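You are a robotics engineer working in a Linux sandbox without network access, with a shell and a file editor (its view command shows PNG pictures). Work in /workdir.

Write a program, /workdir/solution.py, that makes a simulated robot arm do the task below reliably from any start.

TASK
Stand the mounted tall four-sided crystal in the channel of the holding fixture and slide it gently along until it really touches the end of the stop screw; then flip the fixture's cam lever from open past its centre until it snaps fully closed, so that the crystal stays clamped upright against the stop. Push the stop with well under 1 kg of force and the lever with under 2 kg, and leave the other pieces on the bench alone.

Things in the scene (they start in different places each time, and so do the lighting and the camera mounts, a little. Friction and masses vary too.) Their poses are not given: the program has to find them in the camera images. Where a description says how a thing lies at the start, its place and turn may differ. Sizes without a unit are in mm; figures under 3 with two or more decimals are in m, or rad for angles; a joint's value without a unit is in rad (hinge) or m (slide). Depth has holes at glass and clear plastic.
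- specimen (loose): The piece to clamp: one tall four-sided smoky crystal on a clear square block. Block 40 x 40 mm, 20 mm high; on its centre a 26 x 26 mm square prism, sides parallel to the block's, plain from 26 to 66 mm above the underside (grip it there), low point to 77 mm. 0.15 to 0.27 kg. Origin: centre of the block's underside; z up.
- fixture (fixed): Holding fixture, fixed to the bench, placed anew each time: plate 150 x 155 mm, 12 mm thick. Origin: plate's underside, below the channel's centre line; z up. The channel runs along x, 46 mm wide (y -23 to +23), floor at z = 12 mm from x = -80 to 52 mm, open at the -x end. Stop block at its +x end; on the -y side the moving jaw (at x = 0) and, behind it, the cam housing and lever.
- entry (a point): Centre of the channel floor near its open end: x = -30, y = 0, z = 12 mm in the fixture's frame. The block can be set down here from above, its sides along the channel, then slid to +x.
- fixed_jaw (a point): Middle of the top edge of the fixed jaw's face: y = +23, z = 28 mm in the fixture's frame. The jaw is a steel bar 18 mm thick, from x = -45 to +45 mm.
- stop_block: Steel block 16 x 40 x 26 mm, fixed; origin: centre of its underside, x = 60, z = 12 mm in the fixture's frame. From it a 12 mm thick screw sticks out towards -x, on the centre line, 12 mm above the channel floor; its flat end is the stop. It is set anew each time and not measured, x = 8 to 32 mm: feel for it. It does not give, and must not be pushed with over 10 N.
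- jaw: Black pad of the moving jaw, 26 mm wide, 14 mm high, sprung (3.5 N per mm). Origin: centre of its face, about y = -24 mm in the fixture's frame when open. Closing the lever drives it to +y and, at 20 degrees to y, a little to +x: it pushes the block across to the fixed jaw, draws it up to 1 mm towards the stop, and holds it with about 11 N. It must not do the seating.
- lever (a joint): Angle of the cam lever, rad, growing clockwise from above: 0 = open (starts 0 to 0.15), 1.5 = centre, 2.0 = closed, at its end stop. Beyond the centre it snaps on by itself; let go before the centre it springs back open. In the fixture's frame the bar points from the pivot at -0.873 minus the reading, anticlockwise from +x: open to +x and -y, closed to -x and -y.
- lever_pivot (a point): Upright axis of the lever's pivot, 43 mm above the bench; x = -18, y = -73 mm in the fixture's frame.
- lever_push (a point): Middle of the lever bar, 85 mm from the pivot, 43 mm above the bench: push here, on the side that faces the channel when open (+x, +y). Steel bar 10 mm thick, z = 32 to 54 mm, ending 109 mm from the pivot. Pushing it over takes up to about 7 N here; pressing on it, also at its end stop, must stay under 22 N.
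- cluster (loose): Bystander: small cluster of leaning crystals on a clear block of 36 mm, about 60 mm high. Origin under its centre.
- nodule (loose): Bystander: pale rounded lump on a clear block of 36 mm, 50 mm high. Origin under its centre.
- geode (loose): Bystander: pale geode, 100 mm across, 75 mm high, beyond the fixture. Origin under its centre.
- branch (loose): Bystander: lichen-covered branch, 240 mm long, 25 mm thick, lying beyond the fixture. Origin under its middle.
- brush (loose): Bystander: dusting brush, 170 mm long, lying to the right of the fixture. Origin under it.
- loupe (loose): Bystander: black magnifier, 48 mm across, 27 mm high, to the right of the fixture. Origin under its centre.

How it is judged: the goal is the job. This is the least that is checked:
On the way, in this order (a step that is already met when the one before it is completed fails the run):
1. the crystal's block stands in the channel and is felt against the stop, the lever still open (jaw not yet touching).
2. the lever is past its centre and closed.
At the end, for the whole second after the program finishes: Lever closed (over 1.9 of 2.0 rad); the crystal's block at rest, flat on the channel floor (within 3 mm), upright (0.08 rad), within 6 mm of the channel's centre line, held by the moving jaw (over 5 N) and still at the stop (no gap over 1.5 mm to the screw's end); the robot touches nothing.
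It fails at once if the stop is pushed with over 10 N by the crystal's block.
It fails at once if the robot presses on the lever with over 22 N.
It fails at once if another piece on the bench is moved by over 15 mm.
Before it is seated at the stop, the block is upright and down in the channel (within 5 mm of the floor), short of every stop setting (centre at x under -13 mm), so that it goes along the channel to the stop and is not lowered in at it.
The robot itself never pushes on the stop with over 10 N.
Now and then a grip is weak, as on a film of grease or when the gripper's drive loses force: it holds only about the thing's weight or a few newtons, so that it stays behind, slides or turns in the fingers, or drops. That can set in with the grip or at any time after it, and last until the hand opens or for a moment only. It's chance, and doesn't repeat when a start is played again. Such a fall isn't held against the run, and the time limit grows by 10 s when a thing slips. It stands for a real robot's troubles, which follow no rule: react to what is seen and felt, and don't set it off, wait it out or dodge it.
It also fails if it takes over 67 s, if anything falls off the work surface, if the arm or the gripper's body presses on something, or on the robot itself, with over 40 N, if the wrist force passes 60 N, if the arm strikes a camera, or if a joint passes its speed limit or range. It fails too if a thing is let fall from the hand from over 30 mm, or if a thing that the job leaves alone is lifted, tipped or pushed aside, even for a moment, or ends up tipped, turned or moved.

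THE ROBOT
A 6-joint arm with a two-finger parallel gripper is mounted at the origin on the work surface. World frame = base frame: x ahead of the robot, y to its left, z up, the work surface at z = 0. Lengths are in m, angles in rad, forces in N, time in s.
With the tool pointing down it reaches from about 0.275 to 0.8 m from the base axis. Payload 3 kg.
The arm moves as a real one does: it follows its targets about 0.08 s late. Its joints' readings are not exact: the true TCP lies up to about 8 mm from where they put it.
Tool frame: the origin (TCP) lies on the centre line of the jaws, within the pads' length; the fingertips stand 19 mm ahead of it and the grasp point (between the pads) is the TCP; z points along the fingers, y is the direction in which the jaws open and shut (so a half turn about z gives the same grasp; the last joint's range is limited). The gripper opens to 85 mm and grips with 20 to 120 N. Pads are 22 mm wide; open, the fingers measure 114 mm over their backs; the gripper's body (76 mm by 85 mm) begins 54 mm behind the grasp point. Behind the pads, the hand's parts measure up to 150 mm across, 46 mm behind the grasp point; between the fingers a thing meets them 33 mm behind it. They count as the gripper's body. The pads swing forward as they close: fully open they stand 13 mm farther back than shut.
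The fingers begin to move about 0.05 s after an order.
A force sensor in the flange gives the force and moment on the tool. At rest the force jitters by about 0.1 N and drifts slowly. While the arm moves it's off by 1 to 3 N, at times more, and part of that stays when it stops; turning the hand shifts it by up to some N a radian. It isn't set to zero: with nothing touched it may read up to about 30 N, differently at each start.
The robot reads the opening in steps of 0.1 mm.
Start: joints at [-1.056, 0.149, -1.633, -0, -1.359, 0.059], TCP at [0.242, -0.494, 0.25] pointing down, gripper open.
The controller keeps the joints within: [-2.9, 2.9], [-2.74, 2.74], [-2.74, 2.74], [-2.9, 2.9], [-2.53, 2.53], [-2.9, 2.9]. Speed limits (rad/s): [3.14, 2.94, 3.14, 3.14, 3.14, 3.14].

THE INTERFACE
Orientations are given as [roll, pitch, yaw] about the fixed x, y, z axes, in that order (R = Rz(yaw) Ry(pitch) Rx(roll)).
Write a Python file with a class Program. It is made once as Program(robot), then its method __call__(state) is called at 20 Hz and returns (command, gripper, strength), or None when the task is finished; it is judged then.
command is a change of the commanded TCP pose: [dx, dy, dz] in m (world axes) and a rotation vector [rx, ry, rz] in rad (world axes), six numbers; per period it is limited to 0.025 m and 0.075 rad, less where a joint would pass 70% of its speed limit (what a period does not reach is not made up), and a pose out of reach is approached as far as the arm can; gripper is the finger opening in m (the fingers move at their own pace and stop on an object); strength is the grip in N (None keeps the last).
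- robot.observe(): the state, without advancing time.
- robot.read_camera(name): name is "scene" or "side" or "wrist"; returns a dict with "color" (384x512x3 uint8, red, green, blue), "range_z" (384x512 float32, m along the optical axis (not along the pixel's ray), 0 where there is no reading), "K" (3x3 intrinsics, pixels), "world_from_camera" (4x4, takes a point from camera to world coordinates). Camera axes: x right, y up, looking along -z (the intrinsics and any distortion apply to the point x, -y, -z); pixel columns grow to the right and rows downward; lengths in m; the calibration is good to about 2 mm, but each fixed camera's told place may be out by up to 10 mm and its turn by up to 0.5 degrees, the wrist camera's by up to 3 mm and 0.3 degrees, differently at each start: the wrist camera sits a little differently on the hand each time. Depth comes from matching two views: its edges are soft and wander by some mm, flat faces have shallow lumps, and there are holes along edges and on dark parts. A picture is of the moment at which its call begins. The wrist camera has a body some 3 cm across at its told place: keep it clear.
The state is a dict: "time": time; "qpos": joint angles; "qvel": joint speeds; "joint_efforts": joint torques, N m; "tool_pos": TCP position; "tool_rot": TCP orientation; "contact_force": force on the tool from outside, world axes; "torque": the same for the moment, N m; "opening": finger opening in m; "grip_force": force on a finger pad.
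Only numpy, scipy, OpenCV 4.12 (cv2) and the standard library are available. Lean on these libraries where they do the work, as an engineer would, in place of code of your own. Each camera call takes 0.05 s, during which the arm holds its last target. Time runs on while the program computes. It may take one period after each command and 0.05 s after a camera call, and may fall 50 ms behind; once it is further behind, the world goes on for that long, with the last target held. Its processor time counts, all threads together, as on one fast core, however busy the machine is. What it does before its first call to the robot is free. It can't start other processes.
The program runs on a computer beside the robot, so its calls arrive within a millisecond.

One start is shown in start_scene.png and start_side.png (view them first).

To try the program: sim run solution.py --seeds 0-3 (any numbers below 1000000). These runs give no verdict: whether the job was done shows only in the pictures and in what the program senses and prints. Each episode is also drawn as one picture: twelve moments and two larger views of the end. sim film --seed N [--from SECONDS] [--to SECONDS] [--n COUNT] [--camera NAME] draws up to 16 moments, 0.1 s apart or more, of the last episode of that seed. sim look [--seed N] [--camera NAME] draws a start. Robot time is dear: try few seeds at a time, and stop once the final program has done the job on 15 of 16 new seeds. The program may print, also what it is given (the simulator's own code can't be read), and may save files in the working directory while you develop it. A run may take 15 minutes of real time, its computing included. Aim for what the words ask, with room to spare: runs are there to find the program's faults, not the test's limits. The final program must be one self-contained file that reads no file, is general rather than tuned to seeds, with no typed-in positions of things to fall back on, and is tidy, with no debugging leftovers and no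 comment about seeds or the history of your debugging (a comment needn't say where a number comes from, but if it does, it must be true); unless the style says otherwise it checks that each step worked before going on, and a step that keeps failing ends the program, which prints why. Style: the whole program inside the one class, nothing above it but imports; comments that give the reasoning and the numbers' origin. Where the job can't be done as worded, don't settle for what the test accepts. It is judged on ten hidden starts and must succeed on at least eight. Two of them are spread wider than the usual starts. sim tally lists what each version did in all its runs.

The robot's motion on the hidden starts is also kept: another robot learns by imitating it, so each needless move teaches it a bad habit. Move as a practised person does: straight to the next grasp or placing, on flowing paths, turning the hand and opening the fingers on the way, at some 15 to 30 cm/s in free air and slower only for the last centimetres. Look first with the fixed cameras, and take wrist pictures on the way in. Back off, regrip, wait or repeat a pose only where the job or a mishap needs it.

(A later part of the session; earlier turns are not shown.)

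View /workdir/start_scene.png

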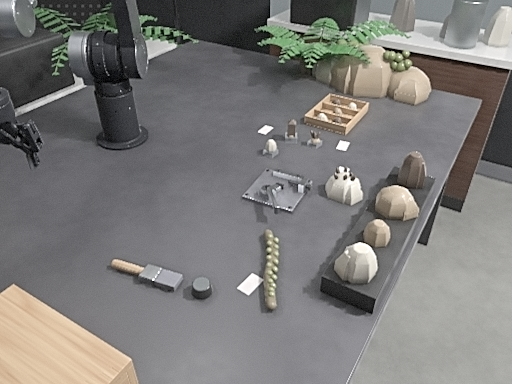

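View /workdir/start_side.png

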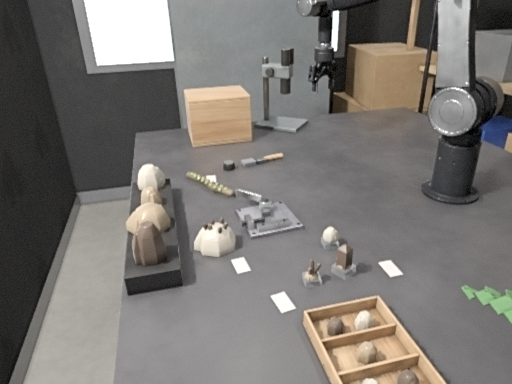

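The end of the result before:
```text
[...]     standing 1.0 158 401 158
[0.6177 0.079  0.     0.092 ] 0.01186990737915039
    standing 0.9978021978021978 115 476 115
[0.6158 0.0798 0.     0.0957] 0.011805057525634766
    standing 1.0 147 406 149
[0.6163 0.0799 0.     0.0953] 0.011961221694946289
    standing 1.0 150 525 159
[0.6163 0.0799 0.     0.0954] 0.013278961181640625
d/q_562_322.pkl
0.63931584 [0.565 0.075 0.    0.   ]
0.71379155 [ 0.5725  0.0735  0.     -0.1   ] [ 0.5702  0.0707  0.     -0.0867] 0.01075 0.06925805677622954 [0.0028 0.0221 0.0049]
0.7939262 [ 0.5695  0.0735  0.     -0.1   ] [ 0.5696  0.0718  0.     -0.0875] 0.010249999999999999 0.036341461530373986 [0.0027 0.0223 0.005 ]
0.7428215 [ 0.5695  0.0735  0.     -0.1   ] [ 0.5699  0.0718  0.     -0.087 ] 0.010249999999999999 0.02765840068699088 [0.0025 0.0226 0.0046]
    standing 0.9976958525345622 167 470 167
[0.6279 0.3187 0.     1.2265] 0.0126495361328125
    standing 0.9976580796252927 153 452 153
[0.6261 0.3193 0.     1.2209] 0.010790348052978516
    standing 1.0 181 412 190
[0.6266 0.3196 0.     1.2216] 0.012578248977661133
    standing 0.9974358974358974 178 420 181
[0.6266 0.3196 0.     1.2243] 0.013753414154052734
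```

```bash
cd /workdir; cat > top.py <<'E'
    class Failure(Exception):
        """A step that cannot be done."""
    class Mishap(Exception):
        """Slip"""
    BLOCK, BLOCK_TOP, PRISM, PRISM_TOP, CRYSTAL_TOP = 0.02, 0.02, 0.013, 0.066, 0.077
    GRIP_HEIGHT=.052; TIP=.019
    PLATE = (-0.08, 0.07, -0.105, 0.05, 0.0, 0.012)
    FIXED_JAW = (-0.045, 0.045, 0.023, 0.041, 0.012, 0.028)
    STOP_BLOCK = (0.052, 0.068, -0.02, 0.02, 0.012, 0.038)
    PIVOT=np.array([-.018,-.073]); FLOOR=.012; SCREW_TOP=.03; LEVER_OPEN=-.873
    DT=.05; FAST=.28; ACCEL=.7; TURN_RATE=1.2; OPEN=.052; GRIP=50; ENTRY=-.03
    DOWN = np.diag([1.0, -1.0, -1.0])
    def dbg(s,*a): pass

    def __init__(self, robot):
        self.robot = robot
        self.state = robot.observe()
        self.target = self.tool_pose()
        self.sent = self.target.copy()
        self.velocity = np.zeros(3)
        self.opening = self.state["opening"]
        self.bench = 0.0
        self.script = self.job()

    def __call__(self, state):
        self.state = state
        try:
            next(self.script)
        except StopIteration:
            return None
        except self.Failure as reason:
            print(f"Stopped: {reason}.")
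            return None
        shift = self.target[:3, 3] - self.sent[:3, 3]
        turn = Rotation.from_matrix(self.target[:3, :3] @ self.sent[:3, :3].T).as_rotvec()
        self.sent, self.velocity = self.target.copy(), shift / self.DT
        return np.r_[shift, turn], self.opening, self.GRIP

E
cat > move.py <<'E'
    # ------------------------------------------------------------------ moving

    def follow(self, route, turn=None, speed=FAST, end_speed=0.0, leave=0.0, turned_by=0.0, blend=0.04):
        """Flow from the present motion through route (heights above the bench), rounding its corners.

        The hand comes round to turn with turned_by metres to go. The move is handed on at end_speed
        with leave metres to go, so that the next one continues it without a stop."""
        corners = [self.target[:3, 3].copy()] + [np.asarray(p) + [0, 0, self.bench] for p in route]
        pace = np.linalg.norm(self.velocity)
        if pace > 0.01:
            lead = min(0.15 * pace, 0.35 * np.linalg.norm(corners[1] - corners[0]))
            corners.insert(1, corners[0] + self.velocity / pace * lead)
        path, t = [corners[0]], np.linspace(0, 1, 16)[:, None]
        for i, (a, b, c) in enumerate(zip(corners, corners[1:], corners[2:])):
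            before = b + (a - b) * min(1 if i == 0 else 0.5, blend / (np.linalg.norm(a - b) + 1e-9))
            after = b + (c - b) * min(0.5, blend / (np.linalg.norm(c - b) + 1e-9))
            path += list((1 - t) ** 2 * before + 2 * t * (1 - t) * b + t ** 2 * after)
        path = np.array(path + corners[-1:])
        along = np.r_[0, np.cumsum(np.linalg.norm(np.diff(path, axis=0), axis=1) + 1e-9)]
        length = along[-1]
        marks, spacing = np.linspace(0, length, int(length / 0.002) + 4, retstep=True)

        def point(s):
            return np.stack([np.interp(s, along, column) for column in path.T], axis=-1)

        start = self.target[:3, :3].copy()
        swing = np.zeros(3) if turn is None else Rotation.from_matrix(turn @ start.T).as_rotvec()
        turn_length = max(length - turned_by, 0.3 * length)

        def turned(s):
            return (1 - np.cos(np.pi * np.minimum(s / turn_length, 1))) / 2

        # The speed at each mark is limited by the bend, by the hand's turning and by the braking to come.
        bend = np.linalg.norm(np.diff(point(marks), 2, axis=0), axis=1) / spacing ** 2
        limit = np.minimum(speed, np.sqrt(1.5 * self.ACCEL / (np.pad(bend, 1) + 1e-6)))
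        limit = np.minimum(limit, self.TURN_RATE / (np.linalg.norm(swing) * np.gradient(turned(marks), spacing) + 1e-6))
        handover = marks >= length - leave - 1e-9
        limit[handover] = np.minimum(limit[handover], max(end_speed, 0.005))
        braking = 2 * self.ACCEL * marks
        limit = np.sqrt(np.minimum.accumulate((limit ** 2 + braking)[::-1])[::-1] - braking)

        s = 0.0
        while s < length - leave - 1e-6:
            pace = min(pace + self.ACCEL * self.DT, np.interp(s + pace * self.DT / 2, marks, limit))
            pace = max(pace, 0.005)
            s = min(s + pace * self.DT, length)
            self.target = self.pose(point(s), Rotation.from_rotvec(swing * turned(s)).as_matrix() @ start)
            yield from self.tick()

    def tick(self, count=1):
        for _ in range(count):
            yield

    def step(self, velocity):
        self.target[:3, 3] += np.asarray(velocity) * self.DT
        yield from self.tick()

    def hand_position(self):
        return self.state["tool_pos"] - [0, 0, self.bench]

    def downward(self, yaw):
        return Rotation.from_rotvec([0, 0, yaw]).as_matrix() @ self.DOWN

    def job(self):
        views=[self.look(n) for n in ("scene","side")]
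        spots=[self.spot_crystal(v) for v in views]
        near=np.mean([s[1] for s in spots],axis=0)
        self.clutter=np.vstack([self.bench_points(v) for v in views])
        sc,self.fixture=self.match_fixture(self.clutter,np.array([.4,0]),.6,np.arange(36)*np.pi/18,.006)
        fy=self.yaw_of(self.fixture)
        self.opening=self.OPEN
        yield from self.follow([[*near,.16],[*near,.11]],self.downward(fy),end_speed=.15,leave=.09,turned_by=.1,blend=.06)
        c=self.see_standing(self.look("wrist"),near,0)
        yaw=fy+(self.yaw_of(c)-fy+np.pi/4)%(np.pi/2)-np.pi/4
        yield from self.follow([[*c[:2,3],.14],[*c[:2,3],.108]],self.downward(yaw),end_speed=.08,turned_by=.01)
        c=self.see_standing(self.look("wrist"),near,0)
        yaw=yaw+(self.yaw_of(c)-yaw+np.pi/4)%(np.pi/2)-np.pi/4
        self.dbg('pick',c[:3,3],yaw,self.bench)
        yield from self.follow([[*c[:2,3],.09],[*c[:2,3],self.GRIP_HEIGHT]],self.downward(yaw),speed=.15,turned_by=.025)
        yield from self.tick(1)
        self.opening=0
        yield from self.tick(9)
        self.dbg('gripped',self.state['opening'],self.state['grip_force'])
        held=self.pose([0,0,self.GRIP_HEIGHT],self.DOWN)
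        def inhand(view,held):
            T=view.tool@held
            ev=self.crystal_evidence(view,self.to_world(T,[0,0,.038]),.06,T[2,3]+.005)
            T,sh,rim=self.fit_crystal(view,ev,T,[0,1,2,4])
            held=np.linalg.inv(view.tool)@T
            self.dbg('held',held[:3,3],held[0,2],sh,rim,len(ev[0]),len(ev[1]))
            return held
        e=self.to_world(self.fixture,[self.ENTRY,0,0])
        h=self.GRIP_HEIGHT
        yield from self.follow([[*c[:2,3],.015+h]],end_speed=.1)
        held=inhand(self.look("wrist"),held)
        yield from self.follow([[*c[:2,3],.085+h],[*e[:2],.085+h],[*e[:2],.045+h]],self.downward(fy),end_speed=.12,leave=.05,turned_by=.05)
        v=self.look("wrist");T=self.fixture
        s,T1=self.match_fixture(v.points[::2,::2][v.valid[::2,::2]],T[:2,3],.18,self.yaw_of(T)+np.arange(-3,4)*.05,.003)
        self.fixture=self.fit_fixture(v,T1);held=inhand(v,held)
        self.dbg('fix',s,self.fixture[:3,3],self.yaw_of(self.fixture),self.screw_end(v),self.bench)
        def goal(z): return self.fixture@self.pose([self.ENTRY,0,z],0)@np.linalg.inv(held)
        yield from self.follow([goal(.05)[:3,3],goal(.036)[:3,3]],goal(0)[:3,:3],end_speed=.04)
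        v=self.look("wrist");self.fixture=self.fit_fixture(v,self.fixture);held=inhand(v,held)
        stop=self.screw_end(v)
        self.dbg('fix',s,self.fixture[:3,3],self.yaw_of(self.fixture),stop,self.bench)
        yield from self.follow([goal(.031)[:3,3],goal(.015)[:3,3]],goal(0)[:3,:3],speed=.05,end_speed=.006,turned_by=.015)
        def where(): return self.to_local(self.fixture,self.to_world(self.tool_pose(),held[:3,3])-[0,0,self.bench])
        def F(): return self.state['contact_force']@self.fixture[:3,:3]
        f0=F()
        for i in range(30):
            yield from self.step([0,0,-.006])
            self.dbg('down',where()*1000,F()-f0)
            if (F()-f0)[2]>3: break
        for i in range(6):
            yield from self.step([0,0,np.clip((F()-f0)[2]-1,-2,6)*.0006])
            self.dbg('rest',where()*1000,F()-f0)
        ax=self.fixture[:3,0]
        while where()[0]+.02<stop-.005:
            yield from self.step(ax*.02+[0,0,np.clip((F()-f0)[2]-1,-2,6)*.0004])
            self.dbg('slide',where()*1000,F()-f0,self.state['torque'])
        fs=[]
        while where()[0]+.02<stop+.003:
            yield from self.step(ax*.003)
            fs.append(F()[0])
            self.dbg('creep',where()*1000,F()-f0,self.state['torque'])
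            if len(fs)>6 and np.median(fs[2:7])-fs[-1]>3: break
        for i in range(6):
            yield from self.tick()
            self.dbg('hold',where()*1000,F()-f0,self.state['torque'])
        v=self.look("wrist");held=inhand(v,held);self.dbg(self.to_local(self.fixture,(v.tool@held)[:3,3]),self.screw_end(v))
        self.opening=.046
        yield from self.tick(5)
        p=self.hand_position()
        def arc(a,gap=0):
            b=self.LEVER_OPEN-a;u=np.array([np.cos(b),np.sin(b)]);n=np.array([-u[1],u[0]])
            return self.to_world(self.fixture,[*(self.PIVOT+.085*u+n*(.005+gap+abs(n)@[.011,.0145])),.058])
        a=arc(0,.012)
        yield from self.follow([[*p[:2],.125],[*a[:2],.125],a],end_speed=self.FAST,leave=.15,blend=.025)
        self.opening=0
        yield from self.follow([[*a[:2],.125],a,arc(0)],end_speed=.04,blend=.04)
        self.dbg('lever')
        yield from self.follow([arc(x) for x in np.linspace(.1,1.7,17)],speed=.08)
        self.dbg('lever end')
        p=arc(1.7)
        yield from self.follow([[*p[:2],.14]])
        yield from self.tick(2)
        self.dbg(self.lever_angle(self.look("wrist")))
E
cat > dev.py <<'E'

import pickle, time
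np.set_printoptions(precision=4,suppress=True,linewidth=200)
_P=Program
class Rec:
    def __init__(s,r): s.r=r;s.pics=[]
    def observe(s): return s.r.observe()
    def read_camera(s,n):
        c=s.r.read_camera(n);s.pics.append(dict(c,name=n,st=s.p.state));return c
class Program(_P):
    def __init__(s,robot):
        s.lines=[];s.log=[];r=Rec(robot);r.p=s
        super().__init__(r)
    def dbg(s,*a):
        s.lines.append('%.2f '%s.state['time']+' '.join(('%.4f'%x if isinstance(x,(float,np.floating)) else str(x)) for x in a))
    def __call__(s,st):
        try: o=super().__call__(st)
        except Exception:
            import traceback;traceback.print_exc();print(traceback.format_exc());o=None
        s.log.append(dict(st,target=s.target.copy(),op=s.opening,bench=s.bench))
        if o is None:
            k='%d'%(abs(s.log[0]['contact_force'][0])*1000)
            print('id',k)
            open('d/r_%s.txt'%k,'w').write('\n'.join(s.lines)+'\n')
            pickle.dump(dict(pics=s.robot.pics,log=s.log,fixture=getattr(s,'fixture',None)),open('d/r_%s.pkl'%k,'wb'))
        return o
E
cat head.py top.py see.py move.py dev.py > try.py; sim run try.py --seeds 0; cat d/r_*.txt
```

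```text
seed 0: ran (18.73 s, 0.13 s of it while the program computed)
  peaks (forces smoothed over 0.04 s; joint_speed as a share of its limit): {'wrist_N': 44.39, 'joint_speed': 0.4}
  printed:
    id 4298
seed 0 drawn, picture: /workdir/pics/film_10_0.png
1 run
3.53 standing 1.0000 139 400 139
4.08 standing 1.0000 134 439 137
4.08 pick [0.6259 0.3201 0.    ] -0.3495 0.0081
5.23 gripped 0.0253 50.8094
5.43 held [0.0005 0.0019 0.0519] 0.0076 1.0000 148 418 168
6.88 held [0.0007 0.002  0.0517] 0.0037 1.0000 75 455 193
6.88 fix 0.6884 [0.569 0.072 0.   ] -0.0852 0.0102 0.0066
7.38 held [0.0005 0.0018 0.052 ] 0.0075 1.0000 149 408 190
7.38 fix 0.6884 [0.5698 0.0723 0.    ] -0.0865 0.0107 0.0065
7.98 down [-30.3172  -0.0086  15.1494] [-0.4869 -0.9218  0.245 ]
8.03 down [-30.2006  -0.1899  14.9247] [-0.4224 -0.9311  0.5013]
8.08 down [-29.8975  -0.3453  14.927 ] [ 0.0647 -0.4298  0.6305]
8.13 down [-29.6709  -0.2914  14.8952] [-0.044  -0.5362  0.3547]
8.18 down [-29.5235  -0.2519  14.7756] [-0.1585 -0.5586  0.7293]
8.23 down [-29.4186  -0.2258  14.5946] [-0.2369 -0.5573  1.0275]
8.28 down [-29.341   -0.1941  14.335 ] [-0.4474 -0.6019  0.6992]
8.33 down [-29.2617  -0.1779  14.0676] [-0.2951 -1.2278  1.002 ]
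8.38 down [-29.403   -0.2186  13.6306] [-0.7224 -0.5933  0.9679]
8.43 down [-29.7574  -0.321   13.0595] [-0.7645 -1.0258  0.7858]
8.48 down [-30.0023  -0.4055  12.5734] [-0.2328 -0.7754  0.8534]
8.53 down [-30.0404  -0.409   12.2299] [-0.2119 -0.3024  0.644 ]
8.58 down [-29.9677  -0.382   11.9731] [-0.2331 -0.2787  0.5324]
8.63 down [-29.8886  -0.3622  11.8519] [-0.8318 -0.388   8.2322]
8.68 rest [-29.8541  -0.352   11.8369] [-1.4547 -0.2075 10.6539]
8.73 rest [-29.8654  -0.3525  11.8261] [-1.1843 -0.2118 10.8592]
8.78 rest [-29.8529  -0.3542  11.8314] [-1.3238 -0.0839 10.6798]
8.83 rest [-29.8592  -0.3519  11.8273] [-1.446  -0.3272 10.8374]
8.88 rest [-29.8503  -0.3484  11.8338] [-1.439  -0.2915 10.6439]
8.93 rest [-29.8695  -0.3677  11.819 ] [-1.6075 -0.262  10.638 ]
8.98 slide [-29.8486  -0.3515  11.8363] [-1.5282 -0.343  10.9372] [0.0922 0.4511 0.019 ]
9.03 slide [-29.8497  -0.3593  11.8317] [-1.3223 -0.2416 11.7598] [0.0987 0.4566 0.0014]
9.08 slide [-29.7652  -0.3112  11.7351] [-3.6341  0.7648 28.6298] [0.2256 0.9332 0.0347]
9.13 slide [-29.6361  -0.2732  11.7113] [-14.6151  -1.3568  33.9498] [-0.1174  3.1191  0.0534]
9.18 slide [-29.6672  -0.3131  11.7294] [-16.647    0.9841  34.6568] [0.5132 3.318  0.0512]
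9.23 slide [-29.5679  -0.3681  11.7694] [-21.6997   4.0029  38.123 ] [1.3215 4.2083 0.0751]
9.28 slide [-29.491   -0.3947  11.8011] [-25.1195   4.1496  41.3978] [1.4714 4.9432 0.0965]
9.33 slide [-29.0417  -0.3242  11.8393] [-28.0197   4.5222  39.9171] [1.5789 5.1549 0.1193]
9.38 slide [-27.7523  -0.2073  11.891 ] [-22.2641   1.8435  33.7592] [1.1152 3.9937 0.0367]
9.43 slide [-26.5338  -0.1425  11.9425] [-21.4077   4.8044  35.5203] [1.6721 4.2424 0.1483]
9.48 slide [-25.2679  -0.1783  12.0004] [-16.8883   1.6316  34.3036] [1.0602 3.6447 0.0261]
9.53 slide [-24.2002  -0.1858  12.0644] [-16.1498   2.7646  31.5456] [1.2116 3.4142 0.0266]
9.58 slide [-23.1641  -0.1668  12.1192] [-18.6898   4.7819  28.9982] [1.3948 3.4052 0.0649]
9.63 slide [-22.1181  -0.1519  12.1844] [-19.7205   5.146   28.6513] [1.67   3.6565 0.1344]
9.68 slide [-21.0872  -0.1501  12.245 ] [-20.3995   3.1855  30.8493] [1.6315 4.0159 0.1118]
9.73 slide [-20.0474  -0.1425  12.2981] [-18.8659   3.7112  30.1537] [1.3808 3.8962 0.0647]
9.78 slide [-18.9995  -0.1296  12.3334] [-15.5034   2.837   28.1782] [1.3239 3.3208 0.0681]
9.83 slide [-17.9634  -0.1363  12.3605] [-14.7668   4.1347  25.1698] [1.3263 2.8389 0.0213]
9.88 slide [-17.0042  -0.114   12.3919] [-18.3056   4.1481  26.3689] [1.7573 3.6232 0.0986]
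9.93 slide [-15.9546  -0.1113  12.425 ] [-16.8148   4.2395  25.237 ] [1.4115 3.4558 0.0602]
9.98 slide [-15.0363  -0.1258  12.4172] [-16.3125   4.6574  24.0884] [1.6402 3.3838 0.0476]
10.03 slide [-14.1394  -0.2049  12.4388] [-18.5767   4.9506  21.8176] [1.7215 3.392  0.0731]
10.08 creep [-13.1193  -0.2221  12.4581] [-13.7393   4.4708  21.4759] [1.3389 3.0686 0.0203]
10.13 creep [-12.3773  -0.2092  12.4342] [-13.7545   4.4283  23.0576] [1.429  3.0346 0.0201]
10.18 creep [-12.2149  -0.1946  12.4049] [-15.4774   5.4428  24.058 ] [1.7133 3.3308 0.0228]
10.23 creep [-12.2315  -0.1922  12.403 ] [-15.4227   5.2467  23.4153] [1.6811 3.2625 0.0262]
10.28 creep [-12.2053  -0.1886  12.4118] [-15.5658   5.2743  23.7183] [1.6469 3.3613 0.0179]
10.33 creep [-12.0603  -0.2053  12.42  ] [-12.8815   4.0604  21.1889] [1.4324 2.7153 0.0133]
10.38 creep [-11.9573  -0.1698  12.4137] [-16.0023   2.5105  23.8082] [1.084  3.3936 0.0101]
10.43 creep [-11.7353  -0.125   12.3945] [-11.847    1.6115  20.9229] [ 0.8038  2.4949 -0.0288]
10.48 creep [-11.5789  -0.178   12.4157] [-15.4545   4.3773  22.9623] [1.4928 3.3561 0.0192]
10.53 creep [-11.5494  -0.2038  12.3916] [-16.3072   5.3448  24.0044] [1.6994 3.474  0.0116]
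10.58 creep [-11.5411  -0.2034  12.4001] [-16.5778   5.0377  23.7032] [1.6563 3.5254 0.0216]
10.63 creep [-11.5219  -0.2068  12.3988] [-16.9936   4.7748  24.8227] [1.6197 3.6453 0.0195]
10.68 creep [-11.3246  -0.2003  12.3971] [-11.9391   4.7029  20.67  ] [1.4528 2.5743 0.0013]
10.73 creep [-11.19    -0.1618  12.4037] [-15.9264   2.8464  22.9466] [1.1928 3.4061 0.0043]
10.78 creep [-10.9678  -0.1354  12.3781] [-12.9271   2.5296  20.8256] [1.1243 2.617  0.0074]
10.83 creep [-10.8005  -0.1777  12.3836] [-16.35     4.8058  23.1377] [1.6259 3.4445 0.0171]
10.88 creep [-10.5505  -0.2023  12.3697] [-12.4324   5.259   21.1731] [1.689  2.5703 0.0119]
10.93 creep [-10.4157  -0.2076  12.3726] [-15.8245   4.8316  22.1652] [1.6297 3.3644 0.0187]
10.98 creep [-10.1725  -0.2034  12.3459] [-10.375    4.5666  19.2082] [1.3884 2.3928 0.0093]
11.03 creep [-10.034  -0.204  12.369] [-15.3093   4.7645  21.5785] [1.6251 3.2509 0.0177]
11.08 creep [-9.8795 -0.1994 12.3298] [-13.6541   3.9196  21.2047] [1.4525 3.0252 0.0031]
11.13 creep [-9.5944 -0.2755 12.3378] [-9.478   1.6479 19.2296] [ 0.9639  2.2676 -0.0255]
11.18 creep [-9.4507 -0.316  12.3441] [-14.9522   4.2305  20.8787] [ 1.4883  3.1671 -0.0149]
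11.23 creep [-9.3712 -0.3151 12.3131] [-16.8005   4.1313  23.4848] [ 1.4394  3.6034 -0.0182]
11.28 creep [-9.4012 -0.3282 12.3218] [-16.0236   4.1403  22.2071] [ 1.5349  3.3772 -0.0226]
11.33 creep [-9.3835 -0.3205 12.3056] [-17.0661   3.9053  23.1374] [ 1.4672  3.5753 -0.0109]
11.38 creep [-9.2126 -0.3076 12.3017] [-11.4954   3.342   17.7644] [ 1.1364  2.237  -0.0375]
11.43 creep [-9.0673 -0.2702 12.3208] [-14.9577   2.9781  20.9238] [ 1.1278  3.1977 -0.0051]
11.48 creep [-8.8238 -0.2269 12.2949] [-10.873    2.3955  18.3878] [ 0.8879  2.3727 -0.0142]
11.53 creep [-8.7053 -0.206  12.3005] [-14.8326   1.0626  21.6234] [ 0.7764  3.1712 -0.0178]
11.58 creep [-8.4981 -0.171  12.2477] [-10.0032   1.17    18.1315] [ 0.5672  2.1726 -0.0397]
11.63 creep [-8.3433 -0.2401 12.2665] [-14.8747   3.9218  20.896 ] [ 1.436   3.1251 -0.013 ]
11.68 creep [-8.2277 -0.2759 12.2436] [-16.9453   4.841   23.3643] [ 1.612   3.6477 -0.0151]
11.73 creep [-7.9678 -0.2766 12.2408] [-13.724    4.3847  20.0723] [ 1.4578  2.9962 -0.0058]
11.78 creep [-7.8585 -0.2763 12.2274] [-16.0671   4.4434  22.5784] [ 1.5575  3.5553 -0.0124]
11.83 creep [-7.5979 -0.2719 12.2255] [-13.3899   4.3232  19.5021] [1.4242 2.8972 0.0046]
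11.88 creep [-7.4847 -0.2678 12.2085] [-15.9925   4.3075  21.8039] [ 1.5324  3.4708 -0.0166]
11.93 creep [-7.2328 -0.2682 12.2054] [-12.0904   4.2887  18.846 ] [ 1.3979  2.7443 -0.0145]
11.98 creep [-6.9922 -0.3401 12.2026] [-11.2729   2.5371  18.5085] [ 1.0272  2.5343 -0.006 ]
12.03 creep [-6.8261 -0.3919 12.2008] [-13.7075   3.358   19.5692] [1.3168 3.029  0.001 ]
12.08 creep [-6.7613 -0.3891 12.1612] [-15.3291   3.47    21.669 ] [ 1.3441  3.3865 -0.0081]
12.13 creep [-6.7955 -0.4034 12.1656] [-14.596    3.8759  20.3448] [ 1.3979  3.17   -0.008 ]
12.18 creep [-6.7465 -0.4081 12.1773] [-15.2926   3.7208  21.3303] [ 1.3441  3.3644 -0.0098]
12.23 creep [-6.7395 -0.3884 12.1606] [-15.6341   3.7142  21.7453] [ 1.3307  3.4528 -0.0112]
12.28 creep [-6.5266 -0.3658 12.1705] [-12.4053   2.6604  17.5627] [ 1.0888  2.6322 -0.0035]
12.33 creep [-6.4023 -0.3382 12.1446] [-14.9766   2.2609  21.252 ] [ 0.9507  3.3252 -0.0019]
12.38 creep [-6.1508 -0.2915 12.1441] [-12.2341   1.6325  18.6793] [0.7241 2.6748 0.0086]
12.43 hold [-6.0434 -0.265  12.1221] [-14.7798   0.9641  20.8952] [0.6897 3.2125 0.0034]
12.48 hold [-5.8661 -0.2485 12.0894] [-8.5798  1.6742 17.0952] [0.7081 2.0535 0.0084]
12.53 hold [-5.7998 -0.3319 12.1097] [-11.7053   4.6099  17.3225] [1.4198 2.5572 0.0031]
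12.58 hold [-5.7817 -0.3647 12.1054] [-11.9318   4.7555  17.8876] [ 1.5097  2.6165 -0.0026]
12.63 hold [-5.7752 -0.3636 12.1107] [-12.1096   4.8174  18.1764] [ 1.5032  2.6134 -0.0057]
12.68 hold [-5.7893 -0.3679 12.0967] [-11.9437   4.8034  17.7458] [ 1.5134  2.6069 -0.0106]
12.68 held [-0.0212  0.0018  0.0456] 0.3267 1.0000 78 401 91
12.68 [-0.0278 -0.0006  0.0183] 0.0107
14.58 lever
16.58 lever end
17.38 1.9501
```

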